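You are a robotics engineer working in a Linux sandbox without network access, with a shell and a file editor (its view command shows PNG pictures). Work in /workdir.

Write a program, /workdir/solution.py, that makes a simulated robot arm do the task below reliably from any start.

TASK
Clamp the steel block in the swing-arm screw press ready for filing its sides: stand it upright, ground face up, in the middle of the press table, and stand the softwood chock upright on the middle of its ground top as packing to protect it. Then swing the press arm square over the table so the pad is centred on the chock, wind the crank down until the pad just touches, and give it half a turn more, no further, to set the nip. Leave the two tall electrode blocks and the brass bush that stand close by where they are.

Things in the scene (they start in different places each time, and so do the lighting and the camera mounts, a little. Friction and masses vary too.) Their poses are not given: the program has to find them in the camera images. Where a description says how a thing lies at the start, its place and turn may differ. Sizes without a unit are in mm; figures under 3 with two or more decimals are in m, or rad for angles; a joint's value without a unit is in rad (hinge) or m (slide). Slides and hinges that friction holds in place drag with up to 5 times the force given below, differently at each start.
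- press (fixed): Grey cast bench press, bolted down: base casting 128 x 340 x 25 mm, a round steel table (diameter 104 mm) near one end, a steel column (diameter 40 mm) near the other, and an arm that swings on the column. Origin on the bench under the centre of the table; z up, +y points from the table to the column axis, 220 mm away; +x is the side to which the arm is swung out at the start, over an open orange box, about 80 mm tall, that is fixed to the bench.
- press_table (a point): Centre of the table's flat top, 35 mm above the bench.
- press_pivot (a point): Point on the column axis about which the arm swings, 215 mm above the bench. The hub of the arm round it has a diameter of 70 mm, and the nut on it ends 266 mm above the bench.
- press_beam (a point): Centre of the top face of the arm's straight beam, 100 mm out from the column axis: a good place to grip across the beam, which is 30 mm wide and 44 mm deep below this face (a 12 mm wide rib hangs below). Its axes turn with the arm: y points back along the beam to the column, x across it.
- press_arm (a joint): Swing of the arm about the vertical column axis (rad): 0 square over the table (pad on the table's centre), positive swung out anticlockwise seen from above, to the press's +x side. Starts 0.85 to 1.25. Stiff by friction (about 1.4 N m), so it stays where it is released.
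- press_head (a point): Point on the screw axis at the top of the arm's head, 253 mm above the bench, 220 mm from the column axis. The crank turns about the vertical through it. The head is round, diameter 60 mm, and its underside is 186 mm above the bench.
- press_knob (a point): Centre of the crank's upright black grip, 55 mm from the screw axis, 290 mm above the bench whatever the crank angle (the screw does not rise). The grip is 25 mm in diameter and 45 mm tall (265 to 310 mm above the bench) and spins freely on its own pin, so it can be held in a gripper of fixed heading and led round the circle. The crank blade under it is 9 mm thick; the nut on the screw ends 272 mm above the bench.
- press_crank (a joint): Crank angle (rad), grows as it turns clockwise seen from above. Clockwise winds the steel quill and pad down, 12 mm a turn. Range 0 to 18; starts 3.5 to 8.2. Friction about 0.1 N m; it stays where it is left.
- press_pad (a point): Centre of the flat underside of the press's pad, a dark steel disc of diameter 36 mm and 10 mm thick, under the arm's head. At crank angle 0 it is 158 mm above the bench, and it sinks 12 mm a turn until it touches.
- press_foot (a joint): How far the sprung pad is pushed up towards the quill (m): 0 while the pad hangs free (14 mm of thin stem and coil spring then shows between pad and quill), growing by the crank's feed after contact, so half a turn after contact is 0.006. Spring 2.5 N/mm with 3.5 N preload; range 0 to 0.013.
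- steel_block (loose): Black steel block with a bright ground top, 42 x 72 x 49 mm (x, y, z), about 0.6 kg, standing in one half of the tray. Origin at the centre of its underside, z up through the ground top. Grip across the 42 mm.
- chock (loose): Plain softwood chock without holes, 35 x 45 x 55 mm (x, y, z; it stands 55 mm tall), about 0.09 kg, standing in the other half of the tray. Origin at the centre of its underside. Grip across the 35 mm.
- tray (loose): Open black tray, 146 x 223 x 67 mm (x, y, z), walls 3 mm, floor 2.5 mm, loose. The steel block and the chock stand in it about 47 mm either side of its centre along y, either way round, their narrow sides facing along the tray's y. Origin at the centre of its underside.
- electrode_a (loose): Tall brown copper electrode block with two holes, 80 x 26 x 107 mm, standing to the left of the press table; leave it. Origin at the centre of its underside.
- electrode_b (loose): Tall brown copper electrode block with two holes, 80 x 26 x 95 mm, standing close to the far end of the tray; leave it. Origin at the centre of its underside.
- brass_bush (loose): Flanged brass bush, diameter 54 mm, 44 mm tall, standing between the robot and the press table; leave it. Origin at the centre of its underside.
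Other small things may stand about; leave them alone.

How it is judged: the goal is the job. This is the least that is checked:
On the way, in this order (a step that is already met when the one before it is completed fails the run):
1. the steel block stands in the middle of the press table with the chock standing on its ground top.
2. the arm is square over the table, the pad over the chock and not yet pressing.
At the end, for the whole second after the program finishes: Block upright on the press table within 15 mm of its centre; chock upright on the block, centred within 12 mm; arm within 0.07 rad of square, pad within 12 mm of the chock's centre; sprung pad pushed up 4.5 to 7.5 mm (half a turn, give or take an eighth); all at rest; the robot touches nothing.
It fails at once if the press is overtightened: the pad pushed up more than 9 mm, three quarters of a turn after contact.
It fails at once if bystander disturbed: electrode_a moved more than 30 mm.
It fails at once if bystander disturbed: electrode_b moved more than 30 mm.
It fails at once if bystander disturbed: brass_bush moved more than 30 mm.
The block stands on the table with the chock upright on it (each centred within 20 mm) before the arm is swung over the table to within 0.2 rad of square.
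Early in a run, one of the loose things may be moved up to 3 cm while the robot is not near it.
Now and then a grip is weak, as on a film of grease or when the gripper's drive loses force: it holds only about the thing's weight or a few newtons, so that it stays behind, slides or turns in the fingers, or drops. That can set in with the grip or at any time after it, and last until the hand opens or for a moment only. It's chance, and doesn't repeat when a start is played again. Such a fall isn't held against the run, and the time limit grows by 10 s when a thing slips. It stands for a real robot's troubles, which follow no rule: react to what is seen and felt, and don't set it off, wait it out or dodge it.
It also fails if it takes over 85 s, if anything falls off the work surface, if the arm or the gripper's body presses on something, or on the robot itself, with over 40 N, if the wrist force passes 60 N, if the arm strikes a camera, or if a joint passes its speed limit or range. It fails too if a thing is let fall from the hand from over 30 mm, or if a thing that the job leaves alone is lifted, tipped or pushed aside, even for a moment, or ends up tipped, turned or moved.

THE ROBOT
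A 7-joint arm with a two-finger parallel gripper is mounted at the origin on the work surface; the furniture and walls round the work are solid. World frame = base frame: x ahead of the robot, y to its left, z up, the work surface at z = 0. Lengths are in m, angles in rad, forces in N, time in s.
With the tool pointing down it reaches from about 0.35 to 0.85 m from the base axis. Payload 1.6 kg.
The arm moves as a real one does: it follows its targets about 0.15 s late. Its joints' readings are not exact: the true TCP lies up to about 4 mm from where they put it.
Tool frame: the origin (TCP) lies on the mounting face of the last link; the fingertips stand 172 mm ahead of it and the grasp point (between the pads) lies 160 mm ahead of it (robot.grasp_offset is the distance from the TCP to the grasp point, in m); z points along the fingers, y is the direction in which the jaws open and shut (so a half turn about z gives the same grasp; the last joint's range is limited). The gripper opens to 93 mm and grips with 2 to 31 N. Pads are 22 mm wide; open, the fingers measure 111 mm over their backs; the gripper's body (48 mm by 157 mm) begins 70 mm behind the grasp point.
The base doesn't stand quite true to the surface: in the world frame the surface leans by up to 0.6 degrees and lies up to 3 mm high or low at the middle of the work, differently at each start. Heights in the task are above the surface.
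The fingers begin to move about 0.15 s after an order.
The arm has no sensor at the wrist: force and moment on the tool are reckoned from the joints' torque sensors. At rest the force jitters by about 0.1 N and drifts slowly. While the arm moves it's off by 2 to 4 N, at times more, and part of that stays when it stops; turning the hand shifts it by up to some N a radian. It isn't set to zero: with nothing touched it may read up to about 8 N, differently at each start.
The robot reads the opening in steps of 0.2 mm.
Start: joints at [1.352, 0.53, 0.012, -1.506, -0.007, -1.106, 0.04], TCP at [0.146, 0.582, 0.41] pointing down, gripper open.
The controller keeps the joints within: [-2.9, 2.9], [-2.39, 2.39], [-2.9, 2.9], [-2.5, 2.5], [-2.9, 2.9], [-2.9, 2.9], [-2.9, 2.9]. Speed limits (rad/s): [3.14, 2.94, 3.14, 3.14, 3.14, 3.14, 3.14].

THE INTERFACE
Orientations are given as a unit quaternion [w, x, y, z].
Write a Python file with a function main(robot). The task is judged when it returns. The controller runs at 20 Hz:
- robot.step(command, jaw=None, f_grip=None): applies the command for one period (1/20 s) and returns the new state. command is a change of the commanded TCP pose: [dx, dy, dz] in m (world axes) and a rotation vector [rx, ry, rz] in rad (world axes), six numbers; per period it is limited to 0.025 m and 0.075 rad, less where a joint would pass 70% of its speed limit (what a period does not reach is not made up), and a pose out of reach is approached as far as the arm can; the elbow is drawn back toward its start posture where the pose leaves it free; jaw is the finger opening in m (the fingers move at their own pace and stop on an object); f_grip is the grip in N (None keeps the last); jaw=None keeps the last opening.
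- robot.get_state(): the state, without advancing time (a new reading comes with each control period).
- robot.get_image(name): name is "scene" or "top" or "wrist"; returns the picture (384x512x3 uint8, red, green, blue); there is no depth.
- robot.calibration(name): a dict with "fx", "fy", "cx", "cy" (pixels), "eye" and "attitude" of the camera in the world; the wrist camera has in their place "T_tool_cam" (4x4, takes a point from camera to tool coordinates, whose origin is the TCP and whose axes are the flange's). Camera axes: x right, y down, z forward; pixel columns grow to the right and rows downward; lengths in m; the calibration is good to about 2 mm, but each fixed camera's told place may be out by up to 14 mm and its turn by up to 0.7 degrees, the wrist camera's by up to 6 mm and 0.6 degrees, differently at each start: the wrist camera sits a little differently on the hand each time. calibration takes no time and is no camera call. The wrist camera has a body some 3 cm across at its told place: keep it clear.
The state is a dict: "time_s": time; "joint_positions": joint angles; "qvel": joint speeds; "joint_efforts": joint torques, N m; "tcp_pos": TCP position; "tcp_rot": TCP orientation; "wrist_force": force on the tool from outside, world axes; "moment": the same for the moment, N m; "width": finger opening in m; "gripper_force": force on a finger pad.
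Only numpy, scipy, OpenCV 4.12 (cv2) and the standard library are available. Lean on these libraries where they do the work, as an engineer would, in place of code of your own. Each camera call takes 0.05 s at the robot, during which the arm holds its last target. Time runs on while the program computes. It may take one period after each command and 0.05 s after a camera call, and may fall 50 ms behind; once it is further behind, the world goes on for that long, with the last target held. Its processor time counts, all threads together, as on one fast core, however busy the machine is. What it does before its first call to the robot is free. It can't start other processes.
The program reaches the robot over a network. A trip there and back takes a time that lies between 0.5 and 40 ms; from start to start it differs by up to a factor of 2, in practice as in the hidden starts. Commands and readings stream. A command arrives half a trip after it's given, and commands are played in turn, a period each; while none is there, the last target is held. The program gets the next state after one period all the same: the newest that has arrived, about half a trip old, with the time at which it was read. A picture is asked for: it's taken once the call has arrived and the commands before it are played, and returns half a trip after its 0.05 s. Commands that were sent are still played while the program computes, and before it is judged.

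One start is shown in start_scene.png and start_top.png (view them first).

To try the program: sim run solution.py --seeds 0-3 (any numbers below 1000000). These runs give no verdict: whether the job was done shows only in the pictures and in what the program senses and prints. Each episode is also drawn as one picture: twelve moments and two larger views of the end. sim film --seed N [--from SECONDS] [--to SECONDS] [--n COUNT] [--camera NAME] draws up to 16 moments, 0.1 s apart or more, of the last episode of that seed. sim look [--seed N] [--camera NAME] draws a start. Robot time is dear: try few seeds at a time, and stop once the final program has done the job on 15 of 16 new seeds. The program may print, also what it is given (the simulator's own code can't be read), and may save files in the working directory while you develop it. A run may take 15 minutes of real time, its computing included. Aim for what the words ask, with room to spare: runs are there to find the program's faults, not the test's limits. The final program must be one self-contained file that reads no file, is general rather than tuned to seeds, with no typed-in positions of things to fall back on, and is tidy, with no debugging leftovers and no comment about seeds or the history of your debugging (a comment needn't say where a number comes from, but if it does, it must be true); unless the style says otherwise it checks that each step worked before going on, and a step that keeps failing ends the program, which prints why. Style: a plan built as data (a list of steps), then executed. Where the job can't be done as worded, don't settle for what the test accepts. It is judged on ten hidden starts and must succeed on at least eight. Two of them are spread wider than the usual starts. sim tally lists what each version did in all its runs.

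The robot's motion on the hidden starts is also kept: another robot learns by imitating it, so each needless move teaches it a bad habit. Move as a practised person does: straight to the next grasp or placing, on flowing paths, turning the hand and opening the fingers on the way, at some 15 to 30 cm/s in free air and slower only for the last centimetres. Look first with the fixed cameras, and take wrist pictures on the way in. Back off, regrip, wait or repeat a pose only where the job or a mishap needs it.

View /workdir/start_scene.png

View /workdir/start_top.png

```bash
cd /workdir; ls -la; sim --help; sim run --help; sim look --help; sim film --help; nproc; python3 -V
```

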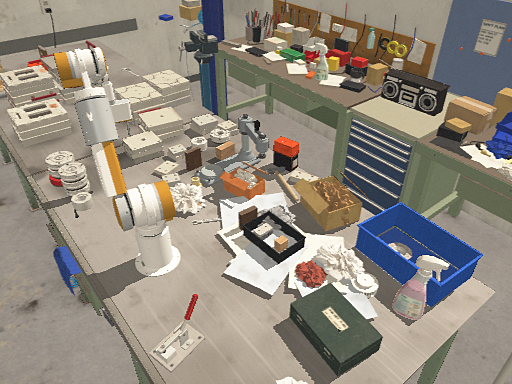

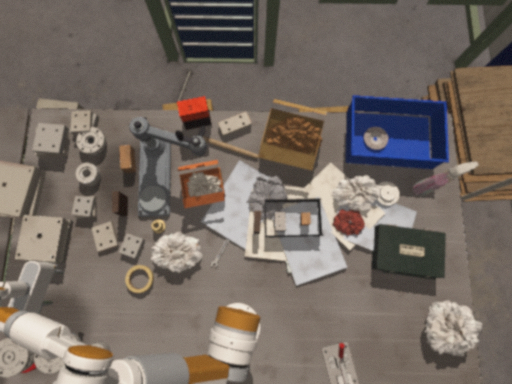

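```text
total 684
drwxr-xr-x  3 agent agent   4096 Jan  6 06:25 .
drwxr-xr-x 23 root  root    4096 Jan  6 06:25 ..
drwxr-xr-x  2 agent agent   4096 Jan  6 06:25 pics
-rw-r--r--  1 agent agent 378359 Jan  1  1970 start_scene.png
-rw-r--r--  1 agent agent 306358 Jan  1  1970 start_top.png
usage: sim [-h] {run,look,film,tally} ...

positional arguments:
  {run,look,film,tally}

options:
  -h, --help            show this help message and exit
usage: sim run [-h] [--seeds SEEDS] [--film] program

positional arguments:
  program

options:
  -h, --help     show this help message and exit
  --seeds SEEDS
  --film
usage: sim look [-h] [--seed SEED] [--camera CAMERA]

options:
  -h, --help       show this help message and exit
  --seed SEED
  --camera CAMERA
usage: sim film [-h] [--seed SEED] [--from START] [--to STOP] [--n N]
                [--camera CAMERA]

options:
  -h, --help       show this help message and exit
  --seed SEED
  --from START
  --to STOP
  --n N
  --camera CAMERA
4
Python 3.13.15
```

```bash
cd /workdir; mkdir -p d; cat > probe.py <<'E'
import numpy as np, cv2, pickle, time, os, glob
def main(robot):
    n=len(glob.glob('d/p_*.pkl'))
    s=robot.get_state()
    D={'s':s}
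    for c in ['scene','top','wrist']:
        D[c]=robot.get_image(c); D['c'+c]=robot.calibration(c)
        print(c,D['c'+c])
    print(s, robot.grasp_offset, [a for a in dir(robot) if a[0]!='_'])
    pickle.dump(D,open('d/p_%d.pkl'%time.time_ns(),'wb'))
E
time sim run probe.py --seeds 0-1; ls d pics; sim tally
```

```text
seed 0: ran (1.47 s)
  peaks (forces smoothed over 0.04 s; joint_speed as a share of its limit): {'wrist_N': 0.02, 'joint_speed': 0.0}
  printed:
    scene {'fx': 421.32865273837075, 'fy': 421.32865273837075, 'cx': 258.7279782560586, 'cy': 187.52359024014117, 'eye': array([-0.42061698, -1.158961  ,  1.19220903]), 'attitude': array([-0.43464908,  0.83216891, -0.31379692,  0.14179767])}
    top {'fx': 367.74506568287455, 'fy': 367.74506568287455, 'cx': 251.644764681326, 'cy': 191.6509374430571, 'eye': array([ 0.20320448, -0.04059751,  1.47043396]), 'attitude': array([ 0.07783963, -0.69931861,  0.70658739, -0.07502491])}
    wrist {'fx': 418.7513725273633, 'fy': 418.7513725273633, 'cx': 248.88039120968565, 'cy': 196.17602617809405, 'T_tool_cam': array([[ 2.78668346e-04, -9.63810665e-01, -2.66587554e-01,
             7.09541375e-02],
           [ 9.99999853e-01,  3.92449068e-04, -3.73529408e-04,
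             1.59105478e-03],
           [ 4.64633665e-04, -2.66587411e-01,  9.63810633e-01,
             1.98910599e-02],
           [ 0.00000000e+00,  0.00000000e+00,  0.00000000e+00,
             1.00000000e+00]])}
    {'time_s': 0.0, 'joint_positions': array([ 1.35219902,  0.52991647,  0.0118725 , -1.50616932, -0.00658222,
           -1.10612691,  0.04040208]), 'qvel': array([-0.00070892, -0.00050971, -0.00070739, -0.00075142,  0.00033319,
            0.0022761 ,  0.00035451]), 'joint_efforts': array([  1.14443736, -33.77757313,  -0.49309445,   8.66895384,
             0.06687834,  -0.77619148,  -0.11406722]), 'tcp_pos': array([0.14592026, 0.58180827, 0.40981677]), 'tcp_rot': array([ 1.42383499e-04,  7.88458659e-01,  6.15087681e-01, -2.59631236e-04]), 'wrist_force': array([ 2.39312592,  2.40683865, -3.89157744]), 'moment': array([ 0.3109785 , -0.5724967 , -0.16355672]), 'gripper_force': 0.0, 'width': 0.09317700000000001} 0.16 ['Unreachable', 'calibration', 'get_image', 'get_state', 'grasp_offset', 'step']
seed 1: ran (1.48 s)
  peaks (forces smoothed over 0.04 s; joint_speed as a share of its limit): {'wrist_N': 0.03, 'joint_speed': 0.0}
  printed:
    scene {'fx': 421.32865273837075, 'fy': 421.32865273837075, 'cx': 258.7279782560586, 'cy': 187.52359024014117, 'eye': array([-0.39130235, -1.13093324,  1.19818321]), 'attitude': array([-0.42992697,  0.83742406, -0.30265714,  0.14927289])}
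    top {'fx': 367.74506568287455, 'fy': 367.74506568287455, 'cx': 251.644764681326, 'cy': 191.6509374430571, 'eye': array([ 0.20490192, -0.03928601,  1.45892441]), 'attitude': array([ 0.06513803, -0.69743185,  0.71068637, -0.0653508 ])}
    wrist {'fx': 418.7513725273633, 'fy': 418.7513725273633, 'cx': 248.88039120968565, 'cy': 196.17602617809405, 'T_tool_cam': array([[ 2.78668346e-04, -9.63810665e-01, -2.66587554e-01,
             7.09540035e-02],
           [ 9.99999853e-01,  3.92449068e-04, -3.73529408e-04,
             1.59189041e-03],
           [ 4.64633665e-04, -2.66587411e-01,  9.63810633e-01,
             1.98935876e-02],
           [ 0.00000000e+00,  0.00000000e+00,  0.00000000e+00,
             1.00000000e+00]])}
    {'time_s': 0.0, 'joint_positions': array([ 1.35220824,  0.53067747,  0.011874  , -1.50617027, -0.0065762 ,
           -1.1061286 ,  0.04039955]), 'qvel': array([-6.48776516e-04,  2.31471739e-05,  4.07671146e-04,  1.50780047e-03,
            7.32206390e-04, -1.18933183e-04,  8.38138084e-05]), 'joint_efforts': array([  0.26512101, -29.38640731,  -0.62716078,  10.40483018,
            -0.51840178,   0.71611331,  -0.09895048]), 'tcp_pos': array([0.14593534, 0.58190793, 0.40935979]), 'tcp_rot': array([ 3.83007595e-04,  7.88455344e-01,  6.15091631e-01, -5.56153682e-04]), 'wrist_force': array([-0.24738364, -3.85790983, -1.04567797]), 'moment': array([-0.17053206,  0.04554968, -0.14412485]), 'gripper_force': 0.0, 'width': 0.09317700000000001} 0.16 ['Unreachable', 'calibration', 'get_image', 'get_state', 'grasp_offset', 'step']
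2 run
d:
p_1799216794085446780.pkl
p_1799216794191304453.pkl

pics:
version 1, probe.py: 2 runs, on seeds 0-1; peak wrist force 0 N, highest fall 0 mm, largest shift of a thing to be left alone 0 mm
The program as it stands hasn't run.

real	0m23.154s
user	0m0.081s
sys	0m0.031s
```

```bash
cd /workdir; for s in 2 3 4 5; do sim look --seed $s --camera top; sim look --seed $s --camera scene; done; ls pics; python3 -c "
import pickle,glob,cv2,numpy as np
R=[]
for f in sorted(glob.glob('d/p_*')):
    D=pickle.load(open(f,'rb')); R.append(np.hstack([D[c] for c in ['scene','top','wrist']]))
cv2.imwrite('a.png',np.vstack(R)[...,::-1])
R=[]
for f in sorted(glob.glob('d/p_*')):
    D=pickle.load(open(f,'rb')); R.append(np.hstack([cv2.resize(D['top'][80:300,90:350],None,fx=3.5,fy=3.5,interpolation=cv2.INTER_CUBIC),cv2.resize(D['scene'][90:310,140:360],None,fx=3.5,fy=3.5,interpolation=cv2.INTER_CUBIC)]))
cv2.imwrite('b.png',np.vstack(R)[...,::-1])
"; python3 -c "import matplotlib, mujoco"; pip list 2>/dev/null
```

View /workdir/a.png

View /workdir/b.png

```text
picture: /workdir/pics/look_1.png
picture: /workdir/pics/look_2.png
picture: /workdir/pics/look_3.png
picture: /workdir/pics/look_4.png
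picture: /workdir/pics/look_5.png
picture: /workdir/pics/look_6.png
picture: /workdir/pics/look_7.png
picture: /workdir/pics/look_8.png
look_1.png
look_2.png
look_3.png
look_4.png
look_5.png
look_6.png
look_7.png
look_8.png
Traceback (most recent call last):
  File "<string>", line 1, in <module>
    import matplotlib, mujoco
ModuleNotFoundError: No module named 'matplotlib'
```

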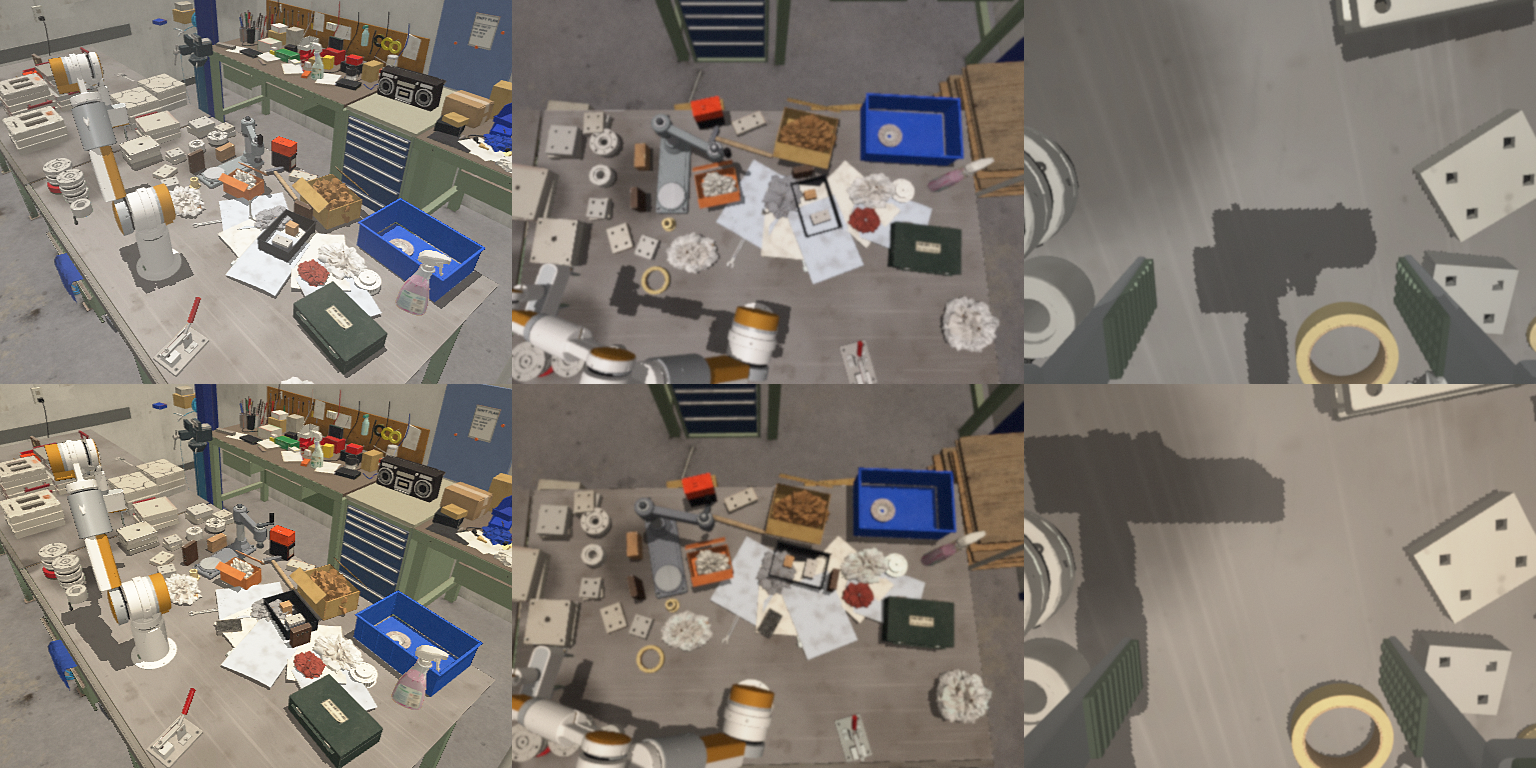

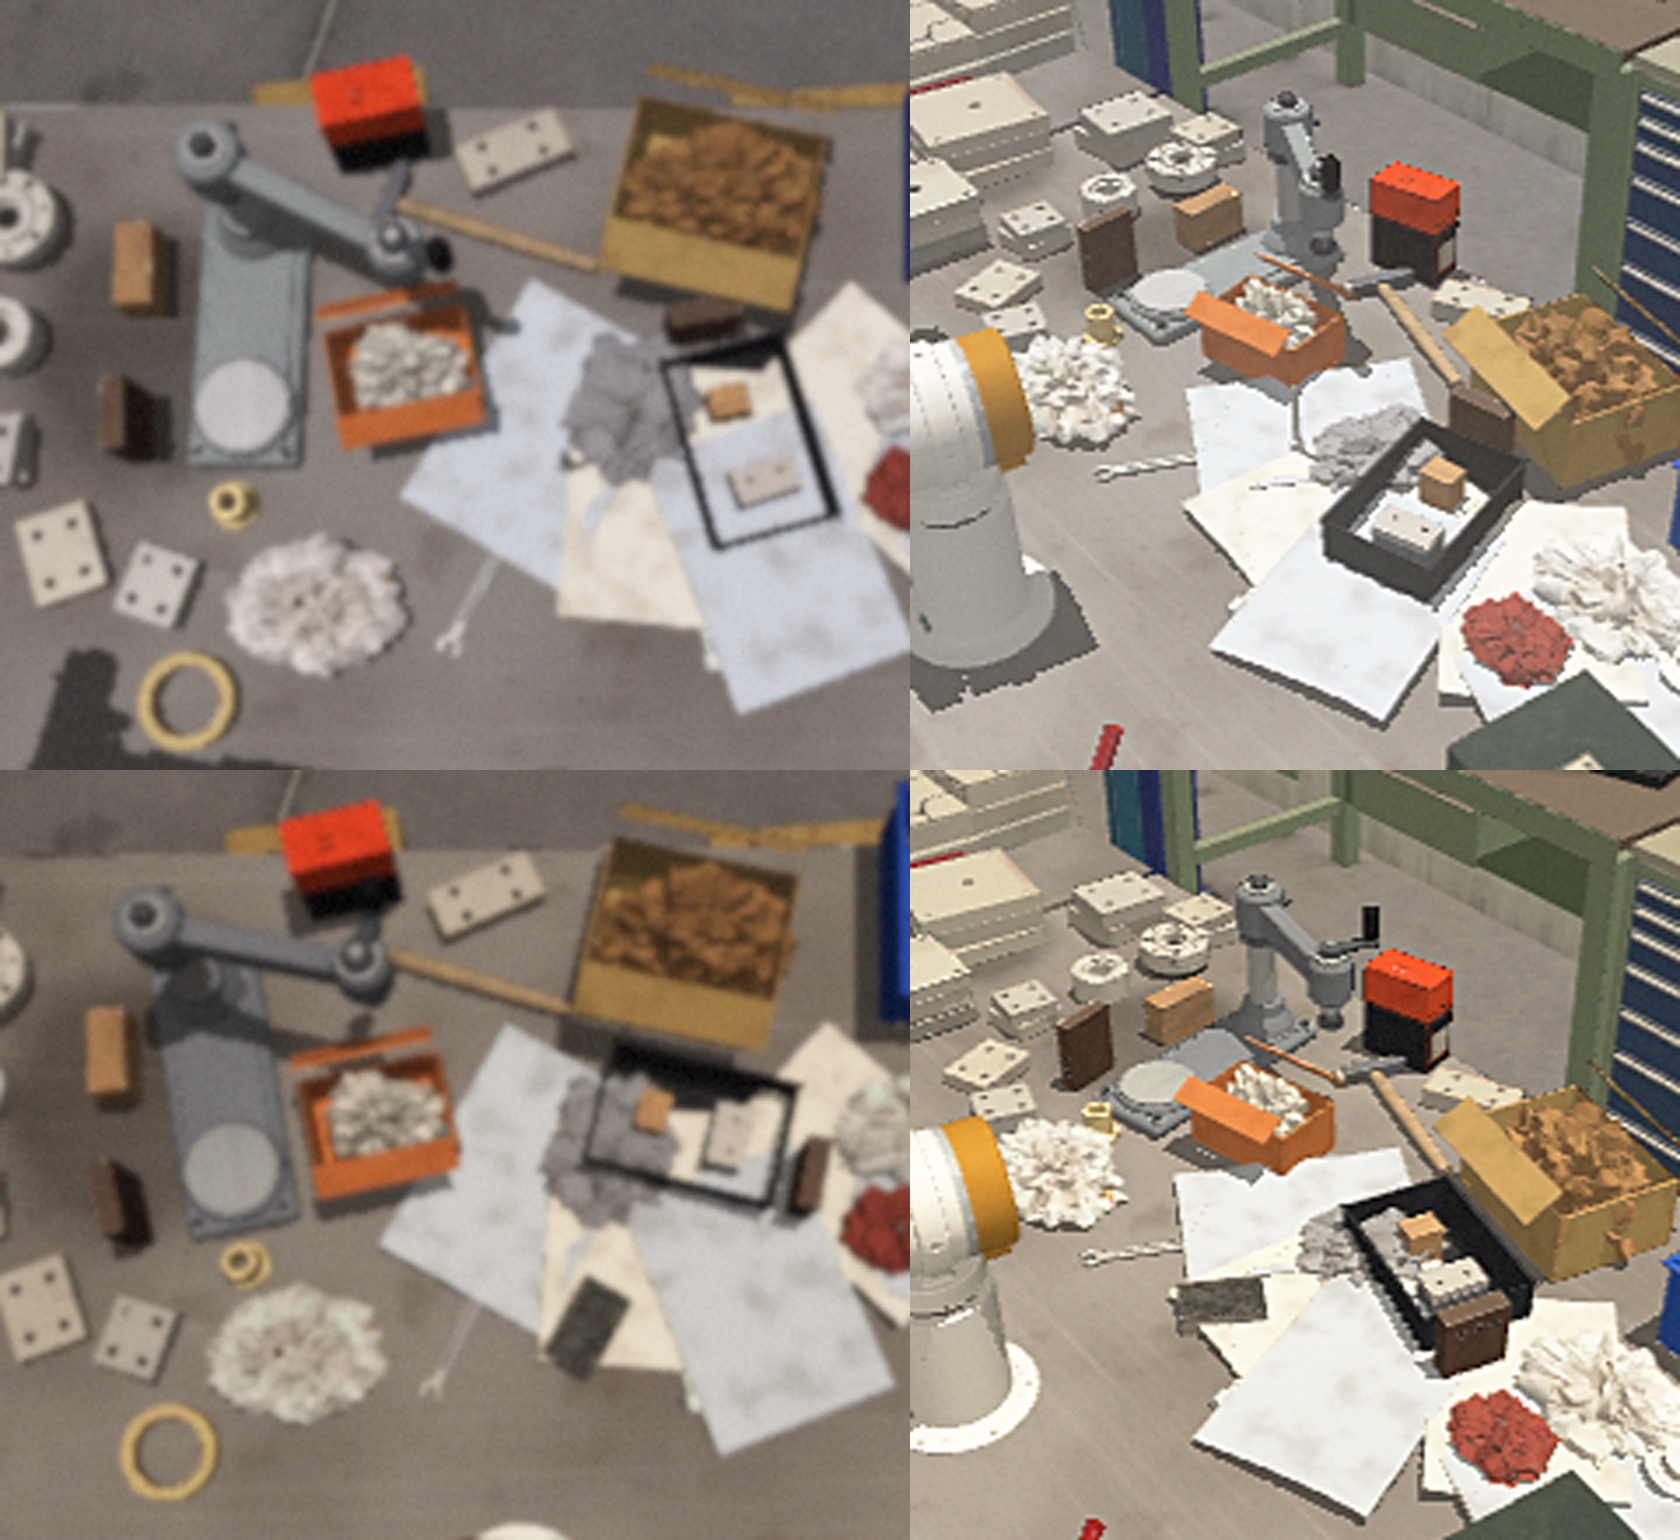

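```bash
cd /workdir; python3 -c "
import cv2,numpy as np
I=[cv2.imread('pics/look_%d.png'%i) for i in range(1,9)]
print([i.shape for i in I])
cv2.imwrite('a.png',np.vstack([np.hstack([cv2.resize(I[2*k][80:300,90:370],None,fx=2,fy=2,interpolation=cv2.INTER_CUBIC),cv2.resize(I[2*k+1][90:310,140:360],None,fx=2,fy=2,interpolation=cv2.INTER_CUBIC)]) for k in range(4)]))
"
```

View /workdir/a.png

```text
[(384, 512, 3), (384, 512, 3), (384, 512, 3), (384, 512, 3), (384, 512, 3), (384, 512, 3), (384, 512, 3), (384, 512, 3)]
```

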